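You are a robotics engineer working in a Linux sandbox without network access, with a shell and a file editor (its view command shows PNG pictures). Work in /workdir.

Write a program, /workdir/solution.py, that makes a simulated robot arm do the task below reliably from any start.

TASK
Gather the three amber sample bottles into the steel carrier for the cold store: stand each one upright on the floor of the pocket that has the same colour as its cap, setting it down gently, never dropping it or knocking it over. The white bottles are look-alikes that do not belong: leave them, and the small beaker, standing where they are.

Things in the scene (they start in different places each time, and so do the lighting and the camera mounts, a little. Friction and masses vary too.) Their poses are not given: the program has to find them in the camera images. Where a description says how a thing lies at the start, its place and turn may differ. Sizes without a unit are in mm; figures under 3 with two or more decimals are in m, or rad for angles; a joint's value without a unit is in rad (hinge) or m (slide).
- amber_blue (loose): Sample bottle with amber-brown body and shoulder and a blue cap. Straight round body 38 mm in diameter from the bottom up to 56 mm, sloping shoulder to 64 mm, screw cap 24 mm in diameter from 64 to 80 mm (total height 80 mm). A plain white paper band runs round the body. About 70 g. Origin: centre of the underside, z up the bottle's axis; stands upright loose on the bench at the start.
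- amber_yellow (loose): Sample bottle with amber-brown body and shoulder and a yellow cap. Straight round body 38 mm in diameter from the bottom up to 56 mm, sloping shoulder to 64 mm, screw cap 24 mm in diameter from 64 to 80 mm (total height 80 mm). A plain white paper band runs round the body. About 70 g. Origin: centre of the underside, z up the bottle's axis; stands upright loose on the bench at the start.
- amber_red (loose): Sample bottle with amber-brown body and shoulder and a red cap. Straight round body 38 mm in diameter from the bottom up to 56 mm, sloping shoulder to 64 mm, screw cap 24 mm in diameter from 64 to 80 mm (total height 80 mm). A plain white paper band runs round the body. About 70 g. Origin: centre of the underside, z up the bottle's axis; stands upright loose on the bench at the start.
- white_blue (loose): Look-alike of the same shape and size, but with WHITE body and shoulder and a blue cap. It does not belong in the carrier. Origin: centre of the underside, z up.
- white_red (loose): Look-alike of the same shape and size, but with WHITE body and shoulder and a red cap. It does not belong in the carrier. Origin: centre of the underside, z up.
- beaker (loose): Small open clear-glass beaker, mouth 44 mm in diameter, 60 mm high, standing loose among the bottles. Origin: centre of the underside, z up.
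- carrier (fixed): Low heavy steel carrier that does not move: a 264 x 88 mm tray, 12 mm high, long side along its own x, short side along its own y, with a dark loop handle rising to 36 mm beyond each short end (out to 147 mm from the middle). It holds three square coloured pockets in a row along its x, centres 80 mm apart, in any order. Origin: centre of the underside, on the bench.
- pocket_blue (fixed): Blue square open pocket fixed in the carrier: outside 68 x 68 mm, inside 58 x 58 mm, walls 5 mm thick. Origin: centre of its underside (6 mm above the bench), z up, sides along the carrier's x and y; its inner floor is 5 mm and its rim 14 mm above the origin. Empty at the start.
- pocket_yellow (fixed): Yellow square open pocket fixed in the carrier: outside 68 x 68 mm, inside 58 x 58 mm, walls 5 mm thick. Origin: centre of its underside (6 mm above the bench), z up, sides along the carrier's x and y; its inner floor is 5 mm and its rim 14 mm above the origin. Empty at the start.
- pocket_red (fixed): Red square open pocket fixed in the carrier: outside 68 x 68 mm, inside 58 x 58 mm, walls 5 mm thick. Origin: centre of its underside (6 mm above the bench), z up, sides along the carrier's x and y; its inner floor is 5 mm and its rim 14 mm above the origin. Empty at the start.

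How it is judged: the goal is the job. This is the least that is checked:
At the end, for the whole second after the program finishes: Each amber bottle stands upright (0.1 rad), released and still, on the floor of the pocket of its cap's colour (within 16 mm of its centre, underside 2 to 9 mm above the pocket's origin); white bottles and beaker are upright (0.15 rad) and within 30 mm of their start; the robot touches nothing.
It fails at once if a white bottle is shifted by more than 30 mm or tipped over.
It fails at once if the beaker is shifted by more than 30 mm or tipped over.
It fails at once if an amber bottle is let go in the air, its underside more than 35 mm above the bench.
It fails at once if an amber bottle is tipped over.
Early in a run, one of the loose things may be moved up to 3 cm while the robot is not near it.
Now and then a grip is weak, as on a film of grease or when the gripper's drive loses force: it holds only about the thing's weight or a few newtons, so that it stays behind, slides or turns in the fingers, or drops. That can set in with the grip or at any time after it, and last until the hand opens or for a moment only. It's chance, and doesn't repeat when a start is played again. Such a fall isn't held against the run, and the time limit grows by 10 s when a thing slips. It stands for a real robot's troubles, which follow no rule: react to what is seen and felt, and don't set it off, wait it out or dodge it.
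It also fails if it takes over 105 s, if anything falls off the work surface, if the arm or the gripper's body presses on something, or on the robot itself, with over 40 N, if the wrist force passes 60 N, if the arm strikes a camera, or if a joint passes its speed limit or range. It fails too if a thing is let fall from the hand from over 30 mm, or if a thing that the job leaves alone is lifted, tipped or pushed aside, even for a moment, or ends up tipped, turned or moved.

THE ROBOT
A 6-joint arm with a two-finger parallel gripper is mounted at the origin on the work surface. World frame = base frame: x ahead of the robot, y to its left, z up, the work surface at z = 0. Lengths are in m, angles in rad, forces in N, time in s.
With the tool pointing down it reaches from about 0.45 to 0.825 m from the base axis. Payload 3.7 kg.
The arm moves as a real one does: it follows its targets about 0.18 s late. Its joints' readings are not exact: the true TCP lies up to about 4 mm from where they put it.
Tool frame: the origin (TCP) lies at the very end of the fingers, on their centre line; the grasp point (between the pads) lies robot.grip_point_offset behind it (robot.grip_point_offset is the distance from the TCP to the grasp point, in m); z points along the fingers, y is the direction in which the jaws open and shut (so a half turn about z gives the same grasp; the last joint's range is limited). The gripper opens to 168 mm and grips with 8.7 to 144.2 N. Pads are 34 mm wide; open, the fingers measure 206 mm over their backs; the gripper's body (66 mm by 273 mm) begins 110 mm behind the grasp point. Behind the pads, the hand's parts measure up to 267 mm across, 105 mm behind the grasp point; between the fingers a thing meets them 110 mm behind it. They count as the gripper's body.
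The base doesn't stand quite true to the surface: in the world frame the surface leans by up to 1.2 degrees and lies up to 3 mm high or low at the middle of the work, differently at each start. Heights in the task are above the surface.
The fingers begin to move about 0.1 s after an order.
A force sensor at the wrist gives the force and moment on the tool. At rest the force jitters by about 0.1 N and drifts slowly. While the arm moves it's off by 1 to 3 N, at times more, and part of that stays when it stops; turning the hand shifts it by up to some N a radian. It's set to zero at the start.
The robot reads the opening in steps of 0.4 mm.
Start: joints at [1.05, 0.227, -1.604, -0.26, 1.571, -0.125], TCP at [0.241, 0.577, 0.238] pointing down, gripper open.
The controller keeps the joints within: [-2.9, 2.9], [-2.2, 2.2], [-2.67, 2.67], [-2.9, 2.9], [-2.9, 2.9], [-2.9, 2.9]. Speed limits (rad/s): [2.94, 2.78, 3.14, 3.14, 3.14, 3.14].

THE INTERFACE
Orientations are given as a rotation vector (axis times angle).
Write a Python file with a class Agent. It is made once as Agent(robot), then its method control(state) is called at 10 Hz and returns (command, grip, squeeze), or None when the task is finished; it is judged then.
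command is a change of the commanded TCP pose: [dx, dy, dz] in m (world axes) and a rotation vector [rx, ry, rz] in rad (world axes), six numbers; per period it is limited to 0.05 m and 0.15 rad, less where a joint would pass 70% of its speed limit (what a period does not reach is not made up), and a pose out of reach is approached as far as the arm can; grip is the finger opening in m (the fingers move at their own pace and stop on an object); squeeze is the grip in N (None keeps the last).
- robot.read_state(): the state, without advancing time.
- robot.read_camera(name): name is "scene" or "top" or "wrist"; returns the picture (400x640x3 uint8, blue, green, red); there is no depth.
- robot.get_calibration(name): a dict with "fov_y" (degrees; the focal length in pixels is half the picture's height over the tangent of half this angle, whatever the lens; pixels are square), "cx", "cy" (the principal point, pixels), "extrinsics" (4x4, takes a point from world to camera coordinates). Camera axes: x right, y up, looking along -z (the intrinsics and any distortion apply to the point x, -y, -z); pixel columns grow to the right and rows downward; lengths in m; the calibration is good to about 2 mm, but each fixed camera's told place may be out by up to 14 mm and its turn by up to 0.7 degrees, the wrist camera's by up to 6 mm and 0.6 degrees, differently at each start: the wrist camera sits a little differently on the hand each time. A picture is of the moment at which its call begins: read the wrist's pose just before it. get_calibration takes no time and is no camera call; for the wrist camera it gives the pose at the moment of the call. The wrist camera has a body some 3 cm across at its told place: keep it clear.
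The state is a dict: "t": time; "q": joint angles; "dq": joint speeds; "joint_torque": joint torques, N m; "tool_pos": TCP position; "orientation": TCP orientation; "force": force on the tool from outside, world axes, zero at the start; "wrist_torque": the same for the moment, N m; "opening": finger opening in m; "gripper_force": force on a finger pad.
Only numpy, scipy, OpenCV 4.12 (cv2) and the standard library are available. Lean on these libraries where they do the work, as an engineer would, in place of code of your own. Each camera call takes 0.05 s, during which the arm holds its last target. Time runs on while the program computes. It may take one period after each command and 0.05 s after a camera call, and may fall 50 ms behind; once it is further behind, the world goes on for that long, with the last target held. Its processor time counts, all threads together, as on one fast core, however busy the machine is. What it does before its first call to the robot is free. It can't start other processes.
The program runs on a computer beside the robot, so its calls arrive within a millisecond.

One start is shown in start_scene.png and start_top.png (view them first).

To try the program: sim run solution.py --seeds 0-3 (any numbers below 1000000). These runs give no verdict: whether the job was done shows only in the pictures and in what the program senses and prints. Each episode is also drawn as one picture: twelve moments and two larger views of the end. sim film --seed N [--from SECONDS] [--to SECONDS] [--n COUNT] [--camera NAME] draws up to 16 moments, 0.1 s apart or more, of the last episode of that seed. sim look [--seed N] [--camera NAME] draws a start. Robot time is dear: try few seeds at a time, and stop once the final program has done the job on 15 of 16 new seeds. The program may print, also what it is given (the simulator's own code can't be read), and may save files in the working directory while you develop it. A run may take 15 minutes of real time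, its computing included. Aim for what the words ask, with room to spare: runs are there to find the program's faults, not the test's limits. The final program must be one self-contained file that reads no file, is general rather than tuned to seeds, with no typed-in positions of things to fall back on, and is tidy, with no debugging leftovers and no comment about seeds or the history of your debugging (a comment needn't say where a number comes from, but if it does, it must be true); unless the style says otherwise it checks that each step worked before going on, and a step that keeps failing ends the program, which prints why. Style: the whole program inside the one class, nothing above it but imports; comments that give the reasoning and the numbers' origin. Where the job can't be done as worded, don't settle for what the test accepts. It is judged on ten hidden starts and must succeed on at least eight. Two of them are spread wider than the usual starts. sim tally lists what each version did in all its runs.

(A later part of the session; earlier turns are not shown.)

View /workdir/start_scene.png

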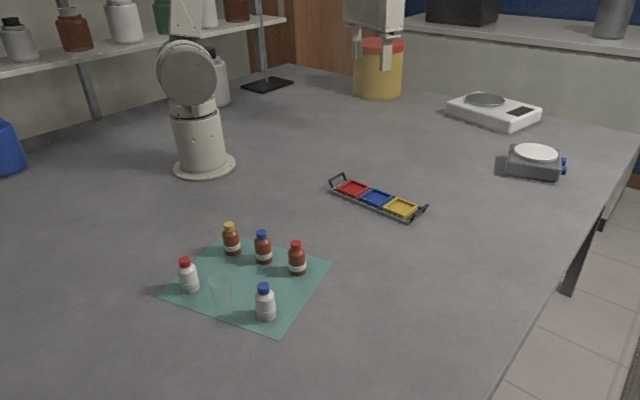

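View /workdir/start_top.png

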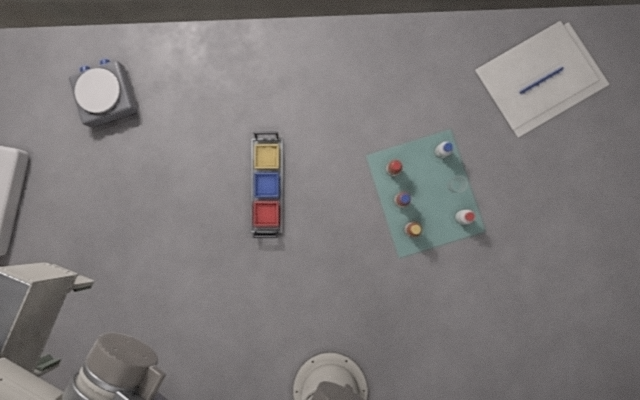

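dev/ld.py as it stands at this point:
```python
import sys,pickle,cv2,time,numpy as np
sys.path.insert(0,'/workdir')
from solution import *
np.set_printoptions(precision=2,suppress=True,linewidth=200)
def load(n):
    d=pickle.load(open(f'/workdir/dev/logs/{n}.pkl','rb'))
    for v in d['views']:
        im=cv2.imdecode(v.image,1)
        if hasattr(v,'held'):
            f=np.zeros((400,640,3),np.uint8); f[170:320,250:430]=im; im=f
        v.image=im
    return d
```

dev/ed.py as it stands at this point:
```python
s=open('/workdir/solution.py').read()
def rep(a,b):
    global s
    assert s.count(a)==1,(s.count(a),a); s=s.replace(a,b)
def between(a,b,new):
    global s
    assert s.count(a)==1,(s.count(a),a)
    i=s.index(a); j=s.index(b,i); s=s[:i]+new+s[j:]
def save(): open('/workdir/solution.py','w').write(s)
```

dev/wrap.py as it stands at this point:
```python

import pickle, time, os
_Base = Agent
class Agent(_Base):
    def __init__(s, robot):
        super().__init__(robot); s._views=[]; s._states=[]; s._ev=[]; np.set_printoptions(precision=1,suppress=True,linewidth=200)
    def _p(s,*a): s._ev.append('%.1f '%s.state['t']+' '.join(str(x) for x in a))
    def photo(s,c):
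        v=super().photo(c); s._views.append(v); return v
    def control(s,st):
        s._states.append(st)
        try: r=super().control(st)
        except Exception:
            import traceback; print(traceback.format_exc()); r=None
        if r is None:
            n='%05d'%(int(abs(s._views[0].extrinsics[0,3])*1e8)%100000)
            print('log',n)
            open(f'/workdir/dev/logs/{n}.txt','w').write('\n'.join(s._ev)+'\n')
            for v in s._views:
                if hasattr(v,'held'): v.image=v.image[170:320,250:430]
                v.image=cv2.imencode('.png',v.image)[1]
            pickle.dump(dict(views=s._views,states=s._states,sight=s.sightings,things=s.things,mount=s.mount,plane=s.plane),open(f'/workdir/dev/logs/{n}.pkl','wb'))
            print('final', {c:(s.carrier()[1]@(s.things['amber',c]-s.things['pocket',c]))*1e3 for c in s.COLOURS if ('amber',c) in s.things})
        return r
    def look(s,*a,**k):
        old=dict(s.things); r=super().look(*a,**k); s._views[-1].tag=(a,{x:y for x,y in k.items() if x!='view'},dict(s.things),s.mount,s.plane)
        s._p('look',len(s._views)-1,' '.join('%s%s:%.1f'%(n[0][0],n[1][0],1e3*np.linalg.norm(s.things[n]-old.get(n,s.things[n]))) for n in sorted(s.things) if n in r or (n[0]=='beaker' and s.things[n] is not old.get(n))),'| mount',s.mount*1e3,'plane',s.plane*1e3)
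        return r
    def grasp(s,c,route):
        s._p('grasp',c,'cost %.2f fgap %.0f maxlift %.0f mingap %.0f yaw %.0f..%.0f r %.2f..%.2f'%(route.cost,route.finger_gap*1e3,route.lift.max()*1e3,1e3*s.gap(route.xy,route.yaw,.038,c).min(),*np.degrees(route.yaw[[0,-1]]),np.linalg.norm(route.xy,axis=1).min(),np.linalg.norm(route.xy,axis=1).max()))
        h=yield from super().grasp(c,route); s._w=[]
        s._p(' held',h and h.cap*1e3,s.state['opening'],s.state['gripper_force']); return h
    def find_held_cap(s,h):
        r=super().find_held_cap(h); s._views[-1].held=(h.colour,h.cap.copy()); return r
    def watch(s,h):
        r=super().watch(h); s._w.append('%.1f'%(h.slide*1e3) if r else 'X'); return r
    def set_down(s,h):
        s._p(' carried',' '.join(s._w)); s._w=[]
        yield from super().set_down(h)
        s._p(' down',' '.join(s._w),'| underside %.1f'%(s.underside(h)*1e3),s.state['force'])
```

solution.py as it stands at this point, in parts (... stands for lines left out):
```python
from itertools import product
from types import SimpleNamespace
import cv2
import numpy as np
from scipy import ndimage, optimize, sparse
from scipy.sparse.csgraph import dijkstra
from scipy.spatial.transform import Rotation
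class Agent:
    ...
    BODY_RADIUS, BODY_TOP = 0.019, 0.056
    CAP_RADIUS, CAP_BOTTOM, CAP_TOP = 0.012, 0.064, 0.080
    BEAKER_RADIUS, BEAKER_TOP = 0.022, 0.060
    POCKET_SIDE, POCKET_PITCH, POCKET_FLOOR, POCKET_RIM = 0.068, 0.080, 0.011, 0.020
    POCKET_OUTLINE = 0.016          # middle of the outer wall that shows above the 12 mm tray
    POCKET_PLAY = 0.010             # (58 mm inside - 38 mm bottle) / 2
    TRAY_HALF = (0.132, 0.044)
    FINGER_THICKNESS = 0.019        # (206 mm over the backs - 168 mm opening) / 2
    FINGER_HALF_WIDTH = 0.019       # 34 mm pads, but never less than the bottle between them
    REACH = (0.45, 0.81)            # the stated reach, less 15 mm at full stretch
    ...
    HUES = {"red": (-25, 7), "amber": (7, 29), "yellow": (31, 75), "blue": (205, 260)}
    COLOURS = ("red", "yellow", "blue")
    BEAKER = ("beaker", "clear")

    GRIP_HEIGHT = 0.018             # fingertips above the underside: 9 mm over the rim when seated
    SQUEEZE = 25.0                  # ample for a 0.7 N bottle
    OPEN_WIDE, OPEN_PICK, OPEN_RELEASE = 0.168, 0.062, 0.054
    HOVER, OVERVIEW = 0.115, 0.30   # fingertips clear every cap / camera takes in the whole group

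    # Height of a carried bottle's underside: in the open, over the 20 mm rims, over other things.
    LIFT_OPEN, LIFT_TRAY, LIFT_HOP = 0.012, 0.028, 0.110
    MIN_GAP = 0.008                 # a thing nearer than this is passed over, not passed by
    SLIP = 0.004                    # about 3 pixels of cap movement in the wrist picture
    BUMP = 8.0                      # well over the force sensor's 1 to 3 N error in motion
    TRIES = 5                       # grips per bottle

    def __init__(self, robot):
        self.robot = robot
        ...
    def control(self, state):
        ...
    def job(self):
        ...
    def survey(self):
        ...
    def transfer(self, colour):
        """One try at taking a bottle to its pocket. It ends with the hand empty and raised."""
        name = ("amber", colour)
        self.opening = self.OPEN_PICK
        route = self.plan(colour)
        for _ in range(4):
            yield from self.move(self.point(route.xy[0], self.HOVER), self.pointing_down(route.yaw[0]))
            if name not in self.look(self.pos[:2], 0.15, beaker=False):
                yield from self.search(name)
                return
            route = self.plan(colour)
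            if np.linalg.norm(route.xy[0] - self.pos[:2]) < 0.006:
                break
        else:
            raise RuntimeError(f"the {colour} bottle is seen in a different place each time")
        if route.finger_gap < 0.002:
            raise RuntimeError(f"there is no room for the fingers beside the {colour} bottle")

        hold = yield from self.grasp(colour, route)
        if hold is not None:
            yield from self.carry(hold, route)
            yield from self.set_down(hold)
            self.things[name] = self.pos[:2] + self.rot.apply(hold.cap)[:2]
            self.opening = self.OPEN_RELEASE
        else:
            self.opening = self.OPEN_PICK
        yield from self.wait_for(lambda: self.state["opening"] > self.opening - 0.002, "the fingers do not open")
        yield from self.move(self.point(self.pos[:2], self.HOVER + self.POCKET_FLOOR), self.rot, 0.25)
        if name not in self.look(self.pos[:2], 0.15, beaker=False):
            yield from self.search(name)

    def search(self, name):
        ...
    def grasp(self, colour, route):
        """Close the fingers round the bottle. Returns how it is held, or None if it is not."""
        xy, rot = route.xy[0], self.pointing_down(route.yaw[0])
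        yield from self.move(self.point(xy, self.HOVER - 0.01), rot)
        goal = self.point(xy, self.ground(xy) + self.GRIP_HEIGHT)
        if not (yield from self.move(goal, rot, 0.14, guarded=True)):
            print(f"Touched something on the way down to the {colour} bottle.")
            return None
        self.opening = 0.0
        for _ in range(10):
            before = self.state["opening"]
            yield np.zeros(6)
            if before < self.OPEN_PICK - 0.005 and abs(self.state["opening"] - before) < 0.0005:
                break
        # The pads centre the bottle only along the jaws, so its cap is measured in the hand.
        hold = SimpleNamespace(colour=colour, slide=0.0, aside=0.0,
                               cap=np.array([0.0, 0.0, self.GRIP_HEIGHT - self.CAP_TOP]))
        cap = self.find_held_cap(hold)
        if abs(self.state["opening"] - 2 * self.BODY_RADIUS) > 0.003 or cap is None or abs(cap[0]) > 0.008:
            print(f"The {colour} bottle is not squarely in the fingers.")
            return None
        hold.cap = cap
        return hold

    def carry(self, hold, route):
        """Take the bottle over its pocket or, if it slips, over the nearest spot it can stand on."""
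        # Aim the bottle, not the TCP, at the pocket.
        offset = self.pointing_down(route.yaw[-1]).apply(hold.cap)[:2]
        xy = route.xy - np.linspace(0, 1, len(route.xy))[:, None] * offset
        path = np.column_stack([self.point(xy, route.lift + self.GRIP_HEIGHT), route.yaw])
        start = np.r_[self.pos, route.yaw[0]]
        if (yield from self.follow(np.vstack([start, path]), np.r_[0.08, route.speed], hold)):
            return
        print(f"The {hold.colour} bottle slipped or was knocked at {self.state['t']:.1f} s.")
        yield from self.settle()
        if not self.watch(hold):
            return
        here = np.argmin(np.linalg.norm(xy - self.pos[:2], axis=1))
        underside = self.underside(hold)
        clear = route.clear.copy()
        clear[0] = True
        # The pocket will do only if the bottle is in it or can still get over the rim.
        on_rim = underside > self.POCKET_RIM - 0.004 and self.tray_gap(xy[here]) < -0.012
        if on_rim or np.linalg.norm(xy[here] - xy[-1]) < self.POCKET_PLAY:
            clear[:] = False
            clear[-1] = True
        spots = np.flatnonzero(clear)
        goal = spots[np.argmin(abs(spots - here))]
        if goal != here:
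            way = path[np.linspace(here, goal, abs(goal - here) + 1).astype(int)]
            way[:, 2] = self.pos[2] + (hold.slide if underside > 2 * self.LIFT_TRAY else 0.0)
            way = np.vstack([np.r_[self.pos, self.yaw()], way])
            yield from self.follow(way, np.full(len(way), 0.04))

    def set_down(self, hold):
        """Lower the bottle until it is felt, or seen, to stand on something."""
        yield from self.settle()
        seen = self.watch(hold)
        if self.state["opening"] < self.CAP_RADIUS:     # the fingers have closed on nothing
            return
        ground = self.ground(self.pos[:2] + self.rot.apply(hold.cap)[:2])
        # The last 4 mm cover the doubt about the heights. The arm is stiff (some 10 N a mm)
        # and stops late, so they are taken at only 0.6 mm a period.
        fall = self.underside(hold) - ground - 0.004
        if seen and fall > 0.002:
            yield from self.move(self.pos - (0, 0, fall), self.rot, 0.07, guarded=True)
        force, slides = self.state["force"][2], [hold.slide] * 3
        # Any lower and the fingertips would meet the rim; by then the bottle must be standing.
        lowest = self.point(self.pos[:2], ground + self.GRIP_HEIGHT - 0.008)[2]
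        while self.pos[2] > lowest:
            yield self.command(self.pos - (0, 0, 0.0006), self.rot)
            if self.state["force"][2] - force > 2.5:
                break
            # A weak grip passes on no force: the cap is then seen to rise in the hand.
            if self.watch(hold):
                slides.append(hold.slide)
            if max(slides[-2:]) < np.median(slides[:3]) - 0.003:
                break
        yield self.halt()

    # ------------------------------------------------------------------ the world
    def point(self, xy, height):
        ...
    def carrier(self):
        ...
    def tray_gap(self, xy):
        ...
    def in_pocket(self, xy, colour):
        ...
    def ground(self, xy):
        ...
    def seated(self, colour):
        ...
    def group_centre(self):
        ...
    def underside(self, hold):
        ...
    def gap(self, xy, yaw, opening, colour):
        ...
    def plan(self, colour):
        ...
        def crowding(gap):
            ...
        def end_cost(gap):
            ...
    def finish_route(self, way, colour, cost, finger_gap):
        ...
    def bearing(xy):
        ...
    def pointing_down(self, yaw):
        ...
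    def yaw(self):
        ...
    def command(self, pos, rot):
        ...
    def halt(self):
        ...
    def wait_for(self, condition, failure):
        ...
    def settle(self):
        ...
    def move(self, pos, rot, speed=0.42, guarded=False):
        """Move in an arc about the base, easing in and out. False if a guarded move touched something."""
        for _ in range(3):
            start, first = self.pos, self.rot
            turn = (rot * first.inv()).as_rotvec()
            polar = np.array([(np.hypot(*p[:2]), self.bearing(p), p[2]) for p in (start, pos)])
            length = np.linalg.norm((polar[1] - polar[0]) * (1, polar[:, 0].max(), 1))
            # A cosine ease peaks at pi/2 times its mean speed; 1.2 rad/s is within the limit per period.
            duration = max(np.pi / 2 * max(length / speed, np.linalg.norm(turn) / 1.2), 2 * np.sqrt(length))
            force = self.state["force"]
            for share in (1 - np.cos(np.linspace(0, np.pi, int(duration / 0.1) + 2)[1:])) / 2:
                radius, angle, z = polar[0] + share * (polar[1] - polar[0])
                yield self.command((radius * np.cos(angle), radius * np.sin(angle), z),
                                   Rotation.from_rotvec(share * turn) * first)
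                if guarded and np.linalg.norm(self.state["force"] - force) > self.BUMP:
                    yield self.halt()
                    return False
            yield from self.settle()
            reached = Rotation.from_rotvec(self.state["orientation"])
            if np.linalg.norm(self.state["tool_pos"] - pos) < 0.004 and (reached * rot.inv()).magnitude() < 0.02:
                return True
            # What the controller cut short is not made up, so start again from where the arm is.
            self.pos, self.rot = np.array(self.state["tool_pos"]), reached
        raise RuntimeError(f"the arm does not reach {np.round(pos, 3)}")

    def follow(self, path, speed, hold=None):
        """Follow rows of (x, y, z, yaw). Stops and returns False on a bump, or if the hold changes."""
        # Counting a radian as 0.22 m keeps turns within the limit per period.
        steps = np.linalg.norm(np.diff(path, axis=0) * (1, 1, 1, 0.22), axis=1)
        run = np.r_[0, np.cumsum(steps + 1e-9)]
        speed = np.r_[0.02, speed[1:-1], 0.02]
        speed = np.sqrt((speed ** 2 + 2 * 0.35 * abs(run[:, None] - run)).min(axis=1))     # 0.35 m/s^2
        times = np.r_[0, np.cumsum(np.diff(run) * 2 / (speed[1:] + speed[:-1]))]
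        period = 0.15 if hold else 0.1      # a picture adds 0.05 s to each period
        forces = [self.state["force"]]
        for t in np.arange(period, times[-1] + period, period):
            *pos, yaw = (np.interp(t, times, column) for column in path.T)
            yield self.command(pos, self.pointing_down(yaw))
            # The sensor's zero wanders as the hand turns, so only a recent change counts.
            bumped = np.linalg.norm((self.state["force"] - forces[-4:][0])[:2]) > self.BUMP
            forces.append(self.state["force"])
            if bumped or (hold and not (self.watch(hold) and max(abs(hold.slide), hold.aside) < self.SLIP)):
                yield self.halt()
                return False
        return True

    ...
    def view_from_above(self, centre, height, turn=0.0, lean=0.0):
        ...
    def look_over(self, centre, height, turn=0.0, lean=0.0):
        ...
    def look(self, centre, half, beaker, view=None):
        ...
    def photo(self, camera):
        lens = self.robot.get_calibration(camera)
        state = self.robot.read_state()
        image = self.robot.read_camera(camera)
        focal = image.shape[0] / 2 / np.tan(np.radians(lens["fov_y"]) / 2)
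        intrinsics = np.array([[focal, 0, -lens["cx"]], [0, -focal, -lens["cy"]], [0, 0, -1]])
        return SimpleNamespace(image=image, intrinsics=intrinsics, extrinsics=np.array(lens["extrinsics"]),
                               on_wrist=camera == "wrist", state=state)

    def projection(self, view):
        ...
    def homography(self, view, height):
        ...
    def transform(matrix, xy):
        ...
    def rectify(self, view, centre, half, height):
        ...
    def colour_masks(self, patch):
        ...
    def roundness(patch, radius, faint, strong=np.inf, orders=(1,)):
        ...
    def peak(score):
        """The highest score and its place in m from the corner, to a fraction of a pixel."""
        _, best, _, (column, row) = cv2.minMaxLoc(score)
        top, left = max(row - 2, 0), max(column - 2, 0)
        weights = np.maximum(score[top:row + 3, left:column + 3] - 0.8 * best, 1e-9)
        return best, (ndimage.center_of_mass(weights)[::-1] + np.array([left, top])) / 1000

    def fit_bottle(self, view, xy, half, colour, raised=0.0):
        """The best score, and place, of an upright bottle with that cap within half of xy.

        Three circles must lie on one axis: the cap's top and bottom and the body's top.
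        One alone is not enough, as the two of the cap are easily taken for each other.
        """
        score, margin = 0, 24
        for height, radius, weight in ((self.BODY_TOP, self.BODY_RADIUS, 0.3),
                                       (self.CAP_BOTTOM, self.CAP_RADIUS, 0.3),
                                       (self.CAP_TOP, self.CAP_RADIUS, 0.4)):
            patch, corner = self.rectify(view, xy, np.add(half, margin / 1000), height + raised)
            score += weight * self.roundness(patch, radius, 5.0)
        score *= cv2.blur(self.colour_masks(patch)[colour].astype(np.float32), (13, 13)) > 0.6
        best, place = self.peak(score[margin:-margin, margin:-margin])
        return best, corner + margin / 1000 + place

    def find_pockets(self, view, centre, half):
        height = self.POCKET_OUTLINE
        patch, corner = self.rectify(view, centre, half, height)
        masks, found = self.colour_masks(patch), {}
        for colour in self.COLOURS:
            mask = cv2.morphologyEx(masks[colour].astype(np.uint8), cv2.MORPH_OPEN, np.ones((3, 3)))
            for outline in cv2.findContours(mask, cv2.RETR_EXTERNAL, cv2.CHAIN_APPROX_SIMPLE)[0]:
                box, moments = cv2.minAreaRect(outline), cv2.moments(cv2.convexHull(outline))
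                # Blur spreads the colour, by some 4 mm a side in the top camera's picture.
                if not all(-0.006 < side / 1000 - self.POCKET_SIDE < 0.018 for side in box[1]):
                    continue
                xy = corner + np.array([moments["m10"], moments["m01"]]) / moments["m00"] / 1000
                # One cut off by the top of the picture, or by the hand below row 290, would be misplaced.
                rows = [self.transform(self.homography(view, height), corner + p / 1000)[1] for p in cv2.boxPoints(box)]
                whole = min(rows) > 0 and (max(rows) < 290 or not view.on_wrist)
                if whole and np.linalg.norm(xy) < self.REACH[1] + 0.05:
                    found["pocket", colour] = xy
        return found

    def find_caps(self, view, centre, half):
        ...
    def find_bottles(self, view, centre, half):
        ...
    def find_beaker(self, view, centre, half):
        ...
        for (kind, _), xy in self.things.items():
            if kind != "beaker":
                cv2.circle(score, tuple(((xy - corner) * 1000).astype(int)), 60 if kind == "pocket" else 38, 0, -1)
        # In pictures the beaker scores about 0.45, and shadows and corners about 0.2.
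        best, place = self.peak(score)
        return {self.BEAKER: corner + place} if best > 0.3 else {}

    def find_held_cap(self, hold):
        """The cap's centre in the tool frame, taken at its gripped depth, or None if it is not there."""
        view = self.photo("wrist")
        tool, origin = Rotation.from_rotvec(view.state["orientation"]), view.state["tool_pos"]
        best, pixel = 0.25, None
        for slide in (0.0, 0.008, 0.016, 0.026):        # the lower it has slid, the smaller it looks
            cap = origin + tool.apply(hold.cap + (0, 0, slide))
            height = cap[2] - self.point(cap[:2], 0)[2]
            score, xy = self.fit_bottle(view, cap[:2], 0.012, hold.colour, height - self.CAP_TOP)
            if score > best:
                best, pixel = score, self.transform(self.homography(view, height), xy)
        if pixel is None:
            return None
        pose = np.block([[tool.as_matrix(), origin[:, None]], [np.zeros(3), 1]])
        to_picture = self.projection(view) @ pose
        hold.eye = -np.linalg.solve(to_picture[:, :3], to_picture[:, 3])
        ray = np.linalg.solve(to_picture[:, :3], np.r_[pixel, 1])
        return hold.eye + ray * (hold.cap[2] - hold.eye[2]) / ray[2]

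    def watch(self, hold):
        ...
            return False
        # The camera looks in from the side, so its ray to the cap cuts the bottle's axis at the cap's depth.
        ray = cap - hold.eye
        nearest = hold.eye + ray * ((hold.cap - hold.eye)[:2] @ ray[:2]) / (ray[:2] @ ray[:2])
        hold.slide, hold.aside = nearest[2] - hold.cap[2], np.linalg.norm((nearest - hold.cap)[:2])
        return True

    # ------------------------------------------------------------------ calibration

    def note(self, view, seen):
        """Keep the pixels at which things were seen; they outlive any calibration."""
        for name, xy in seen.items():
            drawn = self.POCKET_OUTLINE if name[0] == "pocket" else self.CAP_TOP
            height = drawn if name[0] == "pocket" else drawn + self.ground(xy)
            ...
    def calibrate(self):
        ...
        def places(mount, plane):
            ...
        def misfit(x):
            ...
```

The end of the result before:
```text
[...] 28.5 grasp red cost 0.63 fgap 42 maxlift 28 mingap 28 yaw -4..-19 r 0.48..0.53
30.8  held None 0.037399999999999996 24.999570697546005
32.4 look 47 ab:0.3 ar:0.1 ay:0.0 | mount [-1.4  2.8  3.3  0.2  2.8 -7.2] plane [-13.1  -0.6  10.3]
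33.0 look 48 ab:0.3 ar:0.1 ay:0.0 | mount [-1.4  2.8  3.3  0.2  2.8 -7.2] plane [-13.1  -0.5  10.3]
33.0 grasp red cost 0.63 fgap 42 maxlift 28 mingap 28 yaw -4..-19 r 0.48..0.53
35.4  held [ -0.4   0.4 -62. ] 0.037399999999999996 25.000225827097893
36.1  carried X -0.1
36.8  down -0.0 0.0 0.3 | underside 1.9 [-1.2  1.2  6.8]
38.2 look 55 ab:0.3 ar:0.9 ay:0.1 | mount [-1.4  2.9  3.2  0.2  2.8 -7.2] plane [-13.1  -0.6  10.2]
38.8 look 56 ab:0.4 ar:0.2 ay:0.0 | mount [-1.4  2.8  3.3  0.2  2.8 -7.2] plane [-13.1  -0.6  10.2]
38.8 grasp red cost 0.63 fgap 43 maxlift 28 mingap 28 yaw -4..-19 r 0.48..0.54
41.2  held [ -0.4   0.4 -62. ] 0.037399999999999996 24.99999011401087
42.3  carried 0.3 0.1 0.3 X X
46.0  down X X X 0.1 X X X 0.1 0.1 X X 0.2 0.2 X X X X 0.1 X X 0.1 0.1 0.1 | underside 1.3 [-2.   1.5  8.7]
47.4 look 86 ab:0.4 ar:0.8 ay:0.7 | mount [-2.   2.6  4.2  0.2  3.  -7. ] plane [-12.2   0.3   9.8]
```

```bash
cd /workdir/dev; cat > a8.py <<'E'
from ld import *
import glob,os
def truth(d):
    S=d['states']; out=[]; g=None
    for i in range(1,len(S)):
        s,p=S[i],S[i-1]
        if s['gripper_force']>10 and p['gripper_force']<=10: g=s['tool_pos']
        if s['gripper_force']<=10 and p['gripper_force']>10:
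            k=max(range(i-5,i),key=lambda k:S[k]['force'][2]); e=S[k]['tool_pos']
            if np.linalg.norm((e-g)[:2])>.1: out.append((g,e,p['t']))
    return out
def fit(d,tmax,tilt,length,wt,sig=.0004,pri=1):
    S=[s for s in d['sight'] if s[1].state['t']<tmax]
    S=[s for s in S if s[0][0]!='amber' or s[3]<.085]
    names,views,pixels,heights=zip(*S); U=sorted(set(names)); idx=np.array([U.index(n) for n in names])
    W=np.linalg.inv([v.extrinsics for v in views]); rays=np.array([np.linalg.solve(v.intrinsics,np.r_[p,1]) for v,p in zip(views,pixels)])
    q1=np.array([v.state['q'][0] for v in views]); rad=np.c_[np.cos(q1),np.sin(q1),0*q1]; tan=np.c_[-np.sin(q1),np.cos(q1),0*q1]
    tcp=np.array([v.state['tool_pos'] for v in views])
    pk=[i for i,n in enumerate(U) if n[0]=='pocket']; P=np.array([d['things'][U[i]] for i in pk]); mid=P.mean(0); ends=[pk[i] for i in np.argsort(np.linalg.norm(P-mid,axis=1))[1:]]
    def f(x):
        R=cv2.Rodrigues(x[:3])[0]; e=W[:,:3]@np.r_[-x[3:6]@R,1]; D=np.einsum('nij,nj->ni',W[:,:3,:3],rays@R)
        w=(x[9]*rad+x[10]*tan)*tilt; D=D+np.cross(w,D); e=e+np.cross(w,e-tcp)
        n=np.r_[-x[6:8],1]; dep=(x[8]+np.array(heights)-e@n)/(D@n); xy=(e+dep[:,None]*D)[:,:2]
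        ww=(0.4/abs(dep))**wt
        M=np.array([np.average(xy[idx==k],0,ww[idx==k]**2) for k in range(len(U))])
        r=(xy-M[idx])*ww[:,None]/sig; r/=np.sqrt(1+(r**2).sum(1,keepdims=True)/16); f.r=r
        f.L=np.linalg.norm(M[ends[0]]-M[ends[1]])
        return np.r_[r.ravel(),length*(f.L-.16)/.0003,x[:3]/.007,x[3:6]/.004*pri,x[6:8]/.012,x[6:9]@np.r_[mid,1]/.005*pri,x[9:]/.004]
    x=optimize.least_squares(f,np.zeros(11),x_scale=.005).x; f(x)
    return x,np.sqrt((f.r**2).mean())*sig*1e3,f.L
if __name__=='__main__':
  D=[load(os.path.basename(f)[:-4]) for f in sorted(glob.glob('logs/?????.pkl'))]
  for k in [(0,1,0),(1,1,0),(0,0,0),(1,0,0),(1,1,1),(1,0,1)]:
    print(k); E=[]
    for d in D:
        e=[]
        for g,p,t in truth(d):
            x,_,_=fit(d,t,*k); e.append((p[2]-g[2]-.011-x[6:8]@(p-g)[:2])*1e3)
        x,r,L=fit(d,999,*k); print('  ',np.array(e),x*1e3,'%.2f %.1f'%(r,L*1e3)); E+=e
    print('   rms',np.sqrt(np.mean(np.square(E))))
E
python3 a8.py; python3 -c "
from ld import *
d=load('93389'); H=[v for v in d['views'] if hasattr(v,'held')]
d=load('47234'); G=[v for v in d['views'] if hasattr(v,'held')]
cv2.imwrite('../m.png',cv2.resize(np.hstack([v.image[170:320,270:410] for v in (H[0],H[20],G[3],G[50])]),None,fx=3,fy=3))"
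```

View /workdir/m.png

```text
(0, 1, 0)
   [-0.34 -1.65 -1.06] [ -5.78   3.03  10.    -2.94  -0.85  -0.11 -13.17   6.39   7.03   0.     0.  ] 0.20 160.1
   [-0.54  1.14  0.86] [-4.6  -2.7   1.72  1.14 -2.02 -2.19 11.34 15.29 -6.77  0.    0.  ] 0.30 159.2
   [0.8  2.66 5.98] [-7.3   8.42  7.66  2.66  2.98  1.22  6.62 -1.06 -5.23  0.    0.  ] 0.29 159.7
   [] [ -5.47   4.73   5.19   1.51   4.77  -6.76 -11.23   2.05   9.63   0.     0.  ] 0.51 159.9
   rms 2.350864204956696
(1, 1, 0)
   [-0.2  -1.94 -0.45] [ -2.97  -0.69   8.94  -4.58  -2.12  -0.04 -12.05   4.92   6.01  -2.62  -4.32] 0.16 160.1
   [-1.01  1.36  0.12] [ 2.39 -5.21  1.42  0.09 -5.34 -2.06 14.89 13.16 -9.66 -4.82 -6.37] 0.25 159.4
   [1.61 3.83 6.79] [-4.99  1.42  6.69 -0.39  1.93  0.97  5.52 -2.21 -4.84 -6.5  -4.49] 0.25 159.9
   [] [-0.67  0.4   5.27 -0.3   2.47 -5.98 -4.21  3.67  5.37 -6.18 -5.99] 0.49 159.9
   rms 2.793011147863854
(0, 0, 0)
   [-0.13 -1.58 -0.79] [ -5.72   3.1   10.03  -2.9   -0.82  -0.26 -11.77   6.1    6.18   0.     0.  ] 0.20 160.2
   [-2.49 -2.12 -3.13] [-4.38 -1.47  1.34  1.58 -2.7  -1.07 -0.09  3.55 -0.49  0.    0.  ] 0.27 157.8
   [-1.    1.22  2.48] [-7.49  7.58  7.93  2.3   2.49  2.31  7.03  5.9  -5.16  0.    0.  ] 0.28 158.7
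   [] [ -6.28   5.68   5.9    1.88   4.46  -4.93 -12.93  -5.31  10.57   0.     0.  ] 0.50 158.7
   rms 1.8938039040415167
(1, 0, 0)
   [ 0.4  -1.6   0.54] [-2.24 -0.62  8.93 -4.54 -2.32 -0.4  -8.38  3.88  3.73 -2.47 -4.96] 0.16 160.5
   [-2.55 -1.58 -3.03] [ 0.11 -4.32  1.22  0.41 -4.71 -1.28  3.78  3.92 -3.13 -4.19 -3.79] 0.23 158.1
   [2.04 5.55 4.63] [-5.35  1.47  6.95 -0.36  1.75  1.64  5.73  2.1  -4.73 -5.97 -4.03] 0.24 159.2
   [] [-1.36  1.24  6.25  0.05  2.06 -4.04 -6.11 -4.32  6.44 -6.22 -6.21] 0.48 158.6
   rms 2.9379941922587096
(1, 1, 1)
   [-0.28 -2.17 -0.46] [ -2.83   0.1    9.22  -4.22  -2.19  -0.06 -12.1    4.86   6.05  -1.91  -4.14] 0.17 160.2
   [-0.92  1.5  -0.18] [ 3.76 -4.54  1.36  0.36 -6.08 -1.91 14.67 11.98 -9.8  -4.86 -7.62] 0.26 159.3
   [1.48 3.89 7.01] [-5.04  1.82  7.47 -0.14  1.93  1.15  4.61 -2.25 -4.39 -5.91 -4.76] 0.25 159.8
   [] [-0.81 -0.    6.35 -0.42  2.47 -5.78 -2.86  3.84  4.61 -5.78 -6.29] 0.49 159.9
   rms 2.8797472783610036
(1, 0, 1)
   [ 0.37 -1.83  0.51] [-2.08  0.16  9.2  -4.18 -2.41 -0.39 -8.3   3.91  3.67 -1.7  -4.8 ] 0.17 160.5
   [-2.48 -1.24 -2.83] [ 1.26 -4.18  1.19  0.47 -5.22 -1.4   3.76  4.9  -3.27 -4.34 -4.74] 0.25 158.3
   [1.91 5.86 4.5 ] [-5.45  1.78  7.73 -0.15  1.73  1.84  5.19  2.62 -4.48 -5.39 -4.17] 0.25 159.1
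   [] [-1.57  0.85  7.46 -0.06  1.99 -3.6  -5.68 -5.55  6.18 -5.8  -6.41] 0.48 158.4
   rms 2.9387612993496255
```

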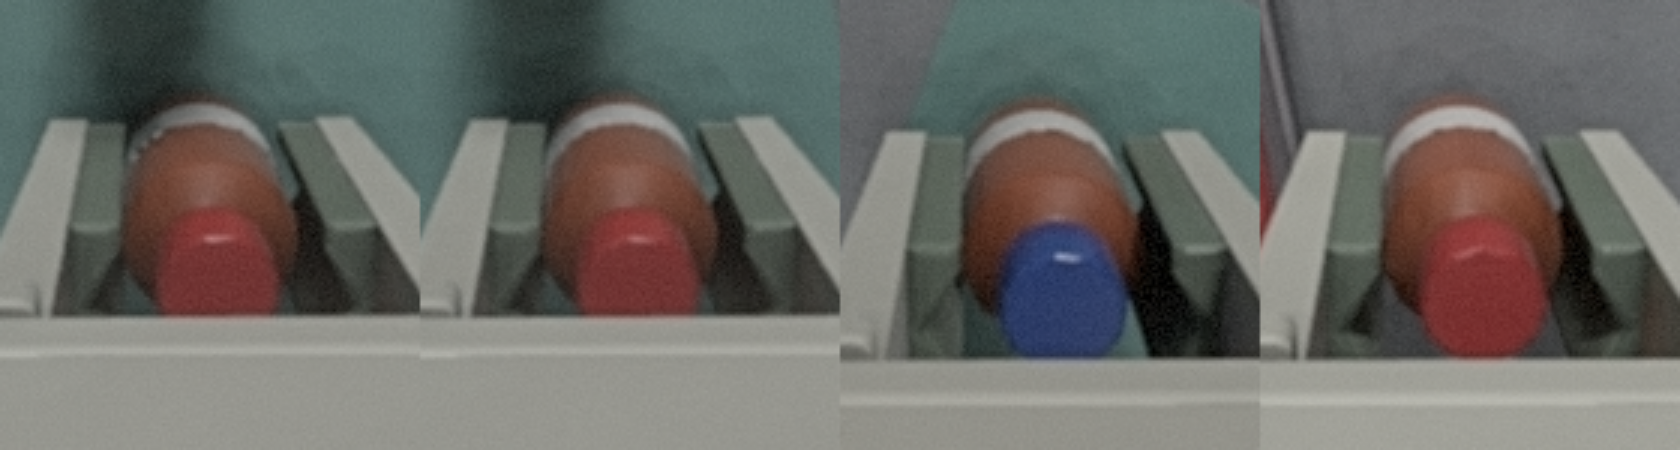

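```bash
cd /workdir/dev; python3 - <<'E'
from ed import *
between("        for height, radius, weight in ((self.BODY_TOP","        best, place = self.peak(score[margin","""        for height, radius, weight in ((self.BODY_TOP, self.BODY_RADIUS, 0.3),
                                       (self.CAP_TOP, self.CAP_RADIUS, 0.4),
                                       (self.CAP_BOTTOM, self.CAP_RADIUS, 0.3)):
            patch, corner = self.rectify(view, xy, np.add(half, margin / 1000), height + raised)
            score += weight * self.roundness(patch, radius, 5.0)
        # The colour is checked on the cap's bottom circle, since the hand may hide half of its top.
        score *= cv2.blur(self.colour_masks(patch)[colour].astype(np.float32), (13, 13)) > 0.6
""")
rep("best, pixel = 0.25, None","best, pixel = 0.1, None")
rep("by the hand below row 290","by the hand from about row 270"); rep("max(rows) < 290","max(rows) < 265")
rep("0.012, 0.028, 0.110","0.013, 0.032, 0.110")
rep("""    # Height of a carried bottle's underside: in the open, over the 20 mm rims, over other things.
""","""    # Height of a carried bottle's underside: in the open, over the 20 mm rims, over other things.
    # Each clears what is below by about twice HEIGHT_DOUBT or more.
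""")
rep("    MIN_GAP = 0.008 ","    HEIGHT_DOUBT = 0.006            # the most by which touch-downs differed from the fitted bench\n    MIN_GAP = 0.008 ")
between("        # The last 4 mm cover","        if seen and fall","""        # The arm is stiff and stops late, so the last stretch is taken at only 0.5 mm a period.
        fall = self.underside(hold) - ground - self.HEIGHT_DOUBT
""")
between("            yield self.command(self.pos - (0, 0, 0.0006)","        yield self.halt()\n\n    # ---","""            yield self.command(self.pos - (0, 0, 0.0005), self.rot)
            if self.watch(hold):
                slides.append(hold.slide)
            # A weak grip passes on no force: the cap is then seen to rise in the hand.
            if self.state["force"][2] - force > 2.5 or max(slides[-2:]) < slides[0] - 0.003:
                break
""")
rep("[hold.slide] * 3","[hold.slide]")
rep("        state = self.robot.read_state()\n","        self.state = self.robot.read_state()\n"); rep("state=state)","state=self.state)")
rep("""            # The sensor's zero wanders as the hand turns, so only a recent change counts.
            bumped = np.linalg.norm((self.state["force"] - forces[-4:][0])[:2]) > self.BUMP
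            forces.append(self.state["force"])
            if bumped or (hold and not (self.watch(hold) and max(abs(hold.slide), hold.aside) < self.SLIP)):
""","""            slipped = hold and not (self.watch(hold) and max(abs(hold.slide), hold.aside) < self.SLIP)
            # The sensor's zero wanders as the hand turns, so only a recent change counts.
            bumped = np.linalg.norm((self.state["force"] - forces[-4:][0])[:2]) > self.BUMP
            forces.append(self.state["force"])
            if slipped or bumped:
""")
save()
E
cat > a9.py <<'E'
from ld import *
import glob,os
for f in sorted(glob.glob('logs/?????.pkl')):
  d=load(os.path.basename(f)[:-4])
  for up in (0,8,14):
    a=Agent(None); out=[]; h=None; sl=[]; sc=[]
    fb=a.fit_bottle
    def fit(*k):
        r=fb(*k); cur.append(r[0]); return r
    a.fit_bottle=fit
    for v in d['views']:
        if hasattr(v,'tag'):
            a.things,a.mount,a.plane=v.tag[2:]; h=None
        if hasattr(v,'held'):
            w=SimpleNamespace(**vars(v)); w.image=v.image.copy(); cur=[]
            if up:
                e=265+np.argmax(np.diff(v.image[265:310,325:345].min(2).mean(1))); w.image[e-up:320-up]=v.image[e:320]
            a.photo=lambda c:w
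            if h is None:
                h=SimpleNamespace(colour=v.held[0],cap=np.array([0,0,-.062])); c=a.find_held_cap(h); out.append(c)
                if c is not None: h.cap=c
            else: sl.append(max(abs(h.slide),h.aside) if a.watch(h) else 1)
            sc.append(max(cur))
    print(f,up,'minscore %.2f maxslide %.1f'%(min(sc),max(sl)*1e3),[None if c is None else c[:2]*1e3 for c in out])
E
python3 a9.py
```

```text
logs/29074.pkl 0 minscore 0.26 maxslide 0.8 [array([ 0.6 , -1.06]), array([ 1.01, -0.93]), array([ 0.65, -1.12])]
logs/29074.pkl 8 minscore 0.25 maxslide 1.3 [array([-0.37, -0.83]), array([-0.13, -0.72]), array([ 0.2 , -1.04])]
logs/29074.pkl 14 minscore 0.20 maxslide 2.5 [array([ 1.4 , -1.11]), array([ 2.  , -0.93]), array([ 0.61, -1.14])]
logs/46419.pkl 0 minscore 0.33 maxslide 0.6 [array([-0.39, -0.72]), array([ 0.69, -0.88]), array([ 1.17, -0.65])]
logs/46419.pkl 8 minscore 0.27 maxslide 8.4 [array([-1.88, -0.55]), array([ 2.31, -0.93]), array([ 3.48, -0.45])]
logs/46419.pkl 14 minscore 0.26 maxslide 1.1 [array([ 0.29, -0.84]), array([ 0.77, -0.88]), array([ 1.48, -0.69])]
logs/47234.pkl 0 minscore 0.30 maxslide 1.3 [array([ 0.9 , -0.59]), array([ 1.23, -1.25]), array([ 1.11, -0.86])]
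logs/47234.pkl 8 minscore 0.26 maxslide 8.1 [array([-0.1 , -0.45]), array([-0.32, -0.91]), array([-0.34, -0.51])]
logs/47234.pkl 14 minscore 0.23 maxslide 0.9 [array([ 2.7 , -0.52]), array([ 2.64, -1.55]), array([ 2.2 , -1.23])]
logs/93389.pkl 0 minscore 0.25 maxslide 0.3 [array([-0.35,  0.48]), array([-0.41,  0.45]), array([-0.41,  0.39]), array([-0.42,  0.36]), array([-0.44,  0.37])]
logs/93389.pkl 8 minscore 0.19 maxslide 2.9 [array([5.48, 0.16]), array([5.51, 0.24]), array([ 5.61, -0.  ]), array([5.6 , 0.05]), array([5.59, 0.01])]
logs/93389.pkl 14 minscore 0.19 maxslide 0.9 [array([7.89, 3.06]), array([7.7 , 2.86]), array([7.72, 2.8 ]), array([7.7 , 2.86]), array([7.69, 2.85])]
```

```bash
cd /workdir/dev; cp ../solution.py v1.py; python3 - <<'E'
from ed import *
between("    def find_held_cap","    # ------------------------------------------------------------------ calibration",'''    def sight_cap(self, hold):
        """The camera's place, and its ray to the centre of the held cap's bottom, in the tool frame.

        The hand may hide half of the cap, so only its near edge is used, where cap colour
        meets amber. The ray is None if there is no such edge.
        """
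        view = self.photo("wrist")
        tool, origin = Rotation.from_rotvec(view.state["orientation"]), view.state["tool_pos"]
        to_picture = self.projection(view) @ np.block([[tool.as_matrix(), origin[:, None]], [np.zeros(3), 1]])
        eye = -np.linalg.solve(to_picture[:, :3], to_picture[:, 3])
        y, x = np.mgrid[-18:19, -18:19]
        beyond = np.hypot(x, y) - self.CAP_RADIUS * 1000
        facing = np.cos(np.arctan2(y, x) - self.bearing(tool.apply(eye))) > 0.3
        kernel = -beyond * np.exp(-(beyond / 2.5) ** 2 / 2) * facing
        kernel = np.where(kernel > 0, kernel / kernel[kernel > 0].sum(), -kernel / kernel[kernel < 0].sum()) / 2
        best, ray = 0.4, None
        for slide in (0.0, 0.015, 0.03):        # the lower it has slid, the smaller it looks
            cap = origin + tool.apply(hold.cap + (0, 0, slide))
            height = cap[2] - self.point(cap[:2], 0)[2]
            patch, corner = self.rectify(view, cap[:2], 0.03, height)
            masks = self.colour_masks(patch)
            score = cv2.filter2D(masks[hold.colour].astype(np.float32) - masks["amber"], -1, kernel)
            score, place = self.peak(score[18:-18, 18:-18])
            if score > best:
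                pixel = self.transform(self.homography(view, height), corner + 0.018 + place)
                best, ray = score, np.linalg.solve(to_picture[:, :3], np.r_[pixel, 1])
        self.dbg = best
        return eye, ray

    def watch(self, hold):
        """Measure how far the bottle has slid down, or aside, in the fingers. False if it is not seen."""
        eye, ray = self.sight_cap(hold)
        if ray is None:
            return False
        # The camera looks in from the side, so its ray cuts the bottle's axis at the cap's depth.
        shift = eye + ray * ((hold.cap - eye)[:2] @ ray[:2]) / (ray[:2] @ ray[:2]) - hold.cap
        hold.slide, hold.aside = shift[2], np.linalg.norm(shift[:2])
        return True

''')
between("        # The pads centre the bottle only","    def carry(",'''        # The pads centre the bottle only along the jaws, so its place in the hand is measured.
        hold = SimpleNamespace(colour=colour, slide=0.0, aside=0.0,
                               cap=np.array([0.0, 0.0, self.GRIP_HEIGHT - self.CAP_BOTTOM]))
        eye, ray = self.sight_cap(hold)
        if ray is not None and abs(self.state["opening"] - 2 * self.BODY_RADIUS) < 0.003:
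            hold.cap = eye + ray * (hold.cap[2] - eye[2]) / ray[2]
            if abs(hold.cap[0]) < 0.009:        # within the middle half of the pads
                return hold
        print(f"The {colour} bottle is not squarely in the fingers.")
        return None

''')
rep("half, colour, raised=0.0):","half, colour):"); rep("height + raised)","height)")
rep("        # The colour is checked on the cap's bottom circle, since the hand may hide half of its top.\n","")
save()
E
sed -i 's/def find_held_cap(s,h)/def sight_cap(s,h)/; s/super().find_held_cap/super().sight_cap/' wrap.py
cat > a9.py <<'E'
from ld import *
import glob,os
for f in sorted(glob.glob('logs/?????.pkl')):
    d=load(os.path.basename(f)[:-4])
    a=Agent(None); out=[]; h=None; sl=[]; sc=[]; asd=[]; t=time.time()
    for v in d['views']:
        if hasattr(v,'tag'):
            a.things,a.mount,a.plane=v.tag[2:]; h=None
        if hasattr(v,'held'):
            a.photo=lambda c:v
            if h is None:
                h=SimpleNamespace(colour=v.held[0],cap=np.array([0,0,-.046])); e,r=a.sight_cap(h); h.cap=e+r*(h.cap[2]-e[2])/r[2]; out.append((h.colour,h.cap[:2]*1e3))
            else: ok=a.watch(h); sl.append(abs(h.slide) if ok else 1); asd.append(h.aside)
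            sc.append(a.dbg)
    print(f,'score %.2f %.2f maxslide %.1f aside %.1f'%(min(sc),np.median(sc),max(sl)*1e3,max(asd)*1e3),out,(time.time()-t)/len(sc))
E
python3 a9.py
```

```text
logs/29074.pkl score 0.84 0.93 maxslide 4.8 aside 0.6 [('yellow', array([ 1.14, -0.59])), ('red', array([-1.1 ,  0.33])), ('blue', array([ 0.11, -0.53]))] 0.0028137456287037244
logs/46419.pkl score 0.88 0.98 maxslide 3.4 aside 0.5 [('blue', array([-0.99, -0.5 ])), ('yellow', array([ 1.02, -0.61])), ('red', array([ 0.53, -0.43]))] 0.0028157184521357217
logs/47234.pkl score 0.88 0.99 maxslide 3.0 aside 0.5 [('blue', array([-0.13, -0.47])), ('red', array([ 0.28, -1.06])), ('yellow', array([ 2.33, -1.09]))] 0.0029069162764639223
logs/93389.pkl score 0.99 0.99 maxslide 0.5 aside 0.1 [('red', array([-0.39,  0.43])), ('red', array([-0.58,  0.51])), ('red', array([-0.55,  0.48])), ('red', array([-0.51,  0.47])), ('red', array([-0.5 ,  0.45]))] 0.002814074925013951
```

```bash
cd /workdir/dev; python3 - <<'E'
from ed import *
between("    def sight_cap","    # ------------------------------------------------------------------ calibration",'''    def sight_cap(self, hold):
        """The camera's place, and its ray to the near edge of the held cap, in the tool frame.

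        The hand may hide the cap's far half, but the edge where its colour meets the
        amber shoulder always shows. The ray is None if there is no such edge.
        """
        view = self.photo("wrist")
        tool, origin = Rotation.from_rotvec(view.state["orientation"]), view.state["tool_pos"]
        to_picture = self.projection(view) @ np.block([[tool.as_matrix(), origin[:, None]], [np.zeros(3), 1]])
        eye = -np.linalg.solve(to_picture[:, :3], to_picture[:, 3])
        near = self.bearing(tool.apply(eye * (1, 1, 0)))
        # A step from cap colour to amber along the near arc; a perfect match scores 1.
        y, x = np.mgrid[-18:19, -18:19]
        beyond = np.hypot(x, y) - self.CAP_RADIUS * 1000
        step = -beyond * np.exp(-(beyond / 2.5) ** 2 / 2) * (np.cos(np.arctan2(y, x) - near) > 0.3)
        step /= 2 * np.where(step > 0, step[step > 0].sum(), -step[step < 0].sum())
        cap = origin + tool.apply((0, 0, self.GRIP_HEIGHT - self.CAP_BOTTOM))
        height = cap[2] - self.point(cap[:2], 0)[2]
        patch, corner = self.rectify(view, cap[:2], 0.036, height)
        masks = self.colour_masks(patch)
        score = cv2.filter2D(masks[hold.colour].astype(np.float32) - masks["amber"], -1, step)
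        best, place = self.peak(score[18:-18, 18:-18])
        self.dbg = best
        if best < 0.45:
            return eye, None
        edge = corner + 0.018 + place + self.CAP_RADIUS * np.array([np.cos(near), np.sin(near)])
        pixel = self.transform(self.homography(view, height), edge)
        return eye, np.linalg.solve(to_picture[:, :3], np.r_[pixel, 1])

    def watch(self, hold):
        """Measure how far the bottle has slid down, or aside, in the fingers. False if it is not seen."""
        eye, ray = self.sight_cap(hold)
        if ray is None:
            return False
        # The camera looks in from the side, so its ray cuts the upright through the edge at the edge's depth.
        shift = eye + ray * ((hold.edge - eye)[:2] @ ray[:2]) / (ray[:2] @ ray[:2]) - hold.edge
        hold.slide, hold.aside = shift[2], np.linalg.norm(shift[:2])
        return True

''')
between("        hold = SimpleNamespace(colour=colour","        print(f\"The {colour} bottle is not squarely",'''        hold = SimpleNamespace(colour=colour, slide=0.0, aside=0.0)
        eye, ray = self.sight_cap(hold)
        if ray is not None and abs(self.state["opening"] - 2 * self.BODY_RADIUS) < 0.003:
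            hold.edge = eye + ray * (self.GRIP_HEIGHT - self.CAP_BOTTOM - eye[2]) / ray[2]
            hold.offset = np.array([hold.edge[0] - self.CAP_RADIUS * np.cos(self.bearing(eye)), 0, 0])
            if abs(hold.offset[0]) < 0.009:     # within the middle half of the pads
                return hold
''')
import ed
ed.s=ed.s.replace("apply(hold.cap)","apply(hold.offset)")
save()
E
sed -i 's/(h.colour,h.cap.copy())/(h.colour,)/; s/h and h.cap\*1e3/h and h.offset[:1]*1e3/' wrap.py
sed -i 's/h.cap=e+r\*(h.cap\[2\]-e\[2\])\/r\[2\]; out.append((h.colour,h.cap\[:2\]\*1e3))/h.edge=e+r*(-.046-e[2])\/r[2]; out.append((h.colour,h.edge[:2]*1e3)); print()/; s/asd.append(h.aside)/asd.append(h.aside); print("%.1f"%(h.slide*1e3),end=" ")/' a9.py; python3 a9.py
```

```text

-0.3 -0.2 -0.3 -0.1 -0.4 -0.7 -0.7 -0.7 -0.7 -0.8 -1.1 -1.3 -1.1 -1.2 -1.4 -1.1 -1.0 -0.9 -0.8 -1.0 -0.9 -0.9 -0.9 -1.0 
-0.4 0.1 -0.4 0.1 -0.0 -0.1 0.4 -0.1 -0.0 0.3 0.1 0.4 1.3 1.3 1.5 1.3 1.1 1.3 1.3 1.4 1.2 0.9 1.3 1.3 0.7 1.3 1.3 1.3 1.4 1.4 1.4 0.9 
-0.0 0.1 -0.0 0.1 -0.3 -0.3 -0.4 -0.5 -0.5 -0.5 -0.6 -0.6 -1.0 -1.0 -1.0 -1.4 -1.5 -1.4 -1.0 -0.9 -0.9 -0.8 -0.8 -0.7 -0.7 -0.7 -0.6 -0.7 -0.7 logs/29074.pkl score 0.83 0.93 maxslide 1.5 aside 0.6 [('yellow', array([12.02, -2.33])), ('red', array([ 9.62, -0.91])), ('blue', array([10.96, -2.09]))] 0.00120041316205805

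-0.1 -0.1 0.1 0.1 0.1 0.0 -0.1 -0.3 -0.2 -0.3 -0.3 -0.2 -0.3 -0.3 -0.2 -0.2 -0.3 -0.1 -0.2 -0.3 -0.3 -0.2 -0.2 -0.3 -0.3 -0.3 -0.4 -0.4 -0.3 -0.4 -0.3 -0.3 -0.2 -0.3 
-0.0 -0.0 0.0 -0.0 -0.0 -0.0 0.0 0.1 0.3 0.4 0.4 0.4 0.4 0.4 0.5 0.4 0.4 0.3 0.5 0.3 0.3 0.4 0.4 0.5 0.6 0.5 0.6 0.6 0.5 0.6 
-0.1 -0.2 -0.1 0.0 -0.0 -0.2 0.1 -0.0 -0.1 0.1 0.1 0.1 0.1 0.3 0.3 0.1 0.3 0.3 0.4 0.1 0.3 0.1 0.3 0.1 0.5 0.1 0.3 0.4 0.2 logs/46419.pkl score 0.87 0.96 maxslide 0.6 aside 0.4 [('blue', array([10.84, -2.59])), ('yellow', array([11.71, -2.59])), ('red', array([11.26, -2.19]))] 0.00111447274684906

0.0 -0.1 0.0 -0.0 -0.0 -0.1 -0.1 -0.0 -0.0 -0.0 0.1 -0.1 -0.0 -0.0 -0.0 0.1 0.1 0.1 0.1 -0.0 -0.1 -0.2 -0.2 -0.2 -0.2 -0.1 -0.1 -0.1 
-0.1 -0.1 -0.1 -0.2 -0.3 -0.3 -0.4 -0.3 -0.3 -0.3 -0.2 -0.3 -0.2 -0.2 -0.0 -0.0 -0.0 -0.1 -0.1 -0.0 -0.1 -0.1 -0.1 -0.2 -0.3 -0.2 -0.5 -0.9 -1.1 -1.1 -0.8 -0.6 
-0.1 -0.1 0.0 -0.1 -0.1 -0.1 -0.0 -0.0 -0.1 -0.0 -0.0 -0.0 -0.1 -0.1 -0.0 -0.3 -0.5 -0.6 -0.5 -0.6 -0.7 -0.7 -0.5 -0.7 -0.6 -0.7 -0.6 -0.7 -0.6 -0.6 -0.7 -0.7 -0.7 -0.6 -0.6 -0.7 -0.7 -0.6 -0.6 -0.7 -0.7 -0.6 -0.5 logs/47234.pkl score 0.88 0.98 maxslide 1.1 aside 0.3 [('blue', array([10.48, -2.54])), ('red', array([10.75, -3.03])), ('yellow', array([11.92, -3.11]))] 0.0012062990440512603

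-0.3 -0.3 -0.3 -0.3 -0.4 -0.5 
0.1 0.1 0.2 0.0 0.1 0.2 0.2 0.2 0.2 0.2 -0.0 0.2 0.3 0.2 0.1 0.5 0.2 0.1 0.2 0.0 0.1 0.3 0.3 0.1 0.0 0.3 

-0.6 -0.9 -0.6 -0.3 -0.2 
-0.3 -0.0 -0.1 -0.3 -0.1 0.1 -0.2 -0.0 -0.0 0.1 -0.0 0.2 0.1 0.3 -0.0 0.2 -0.1 -0.1 -0.0 0.2 -0.0 0.1 -0.3 0.0 -0.2 -0.0 -0.2 -0.1 logs/93389.pkl score 0.97 0.98 maxslide 0.9 aside 0.1 [('red', array([10.31, -1.3 ])), ('red', array([10.1 , -1.18])), ('red', array([10.19, -1.36])), ('red', array([10.26, -1.38])), ('red', array([10.21, -1.32]))] 0.0012349878038678851
```

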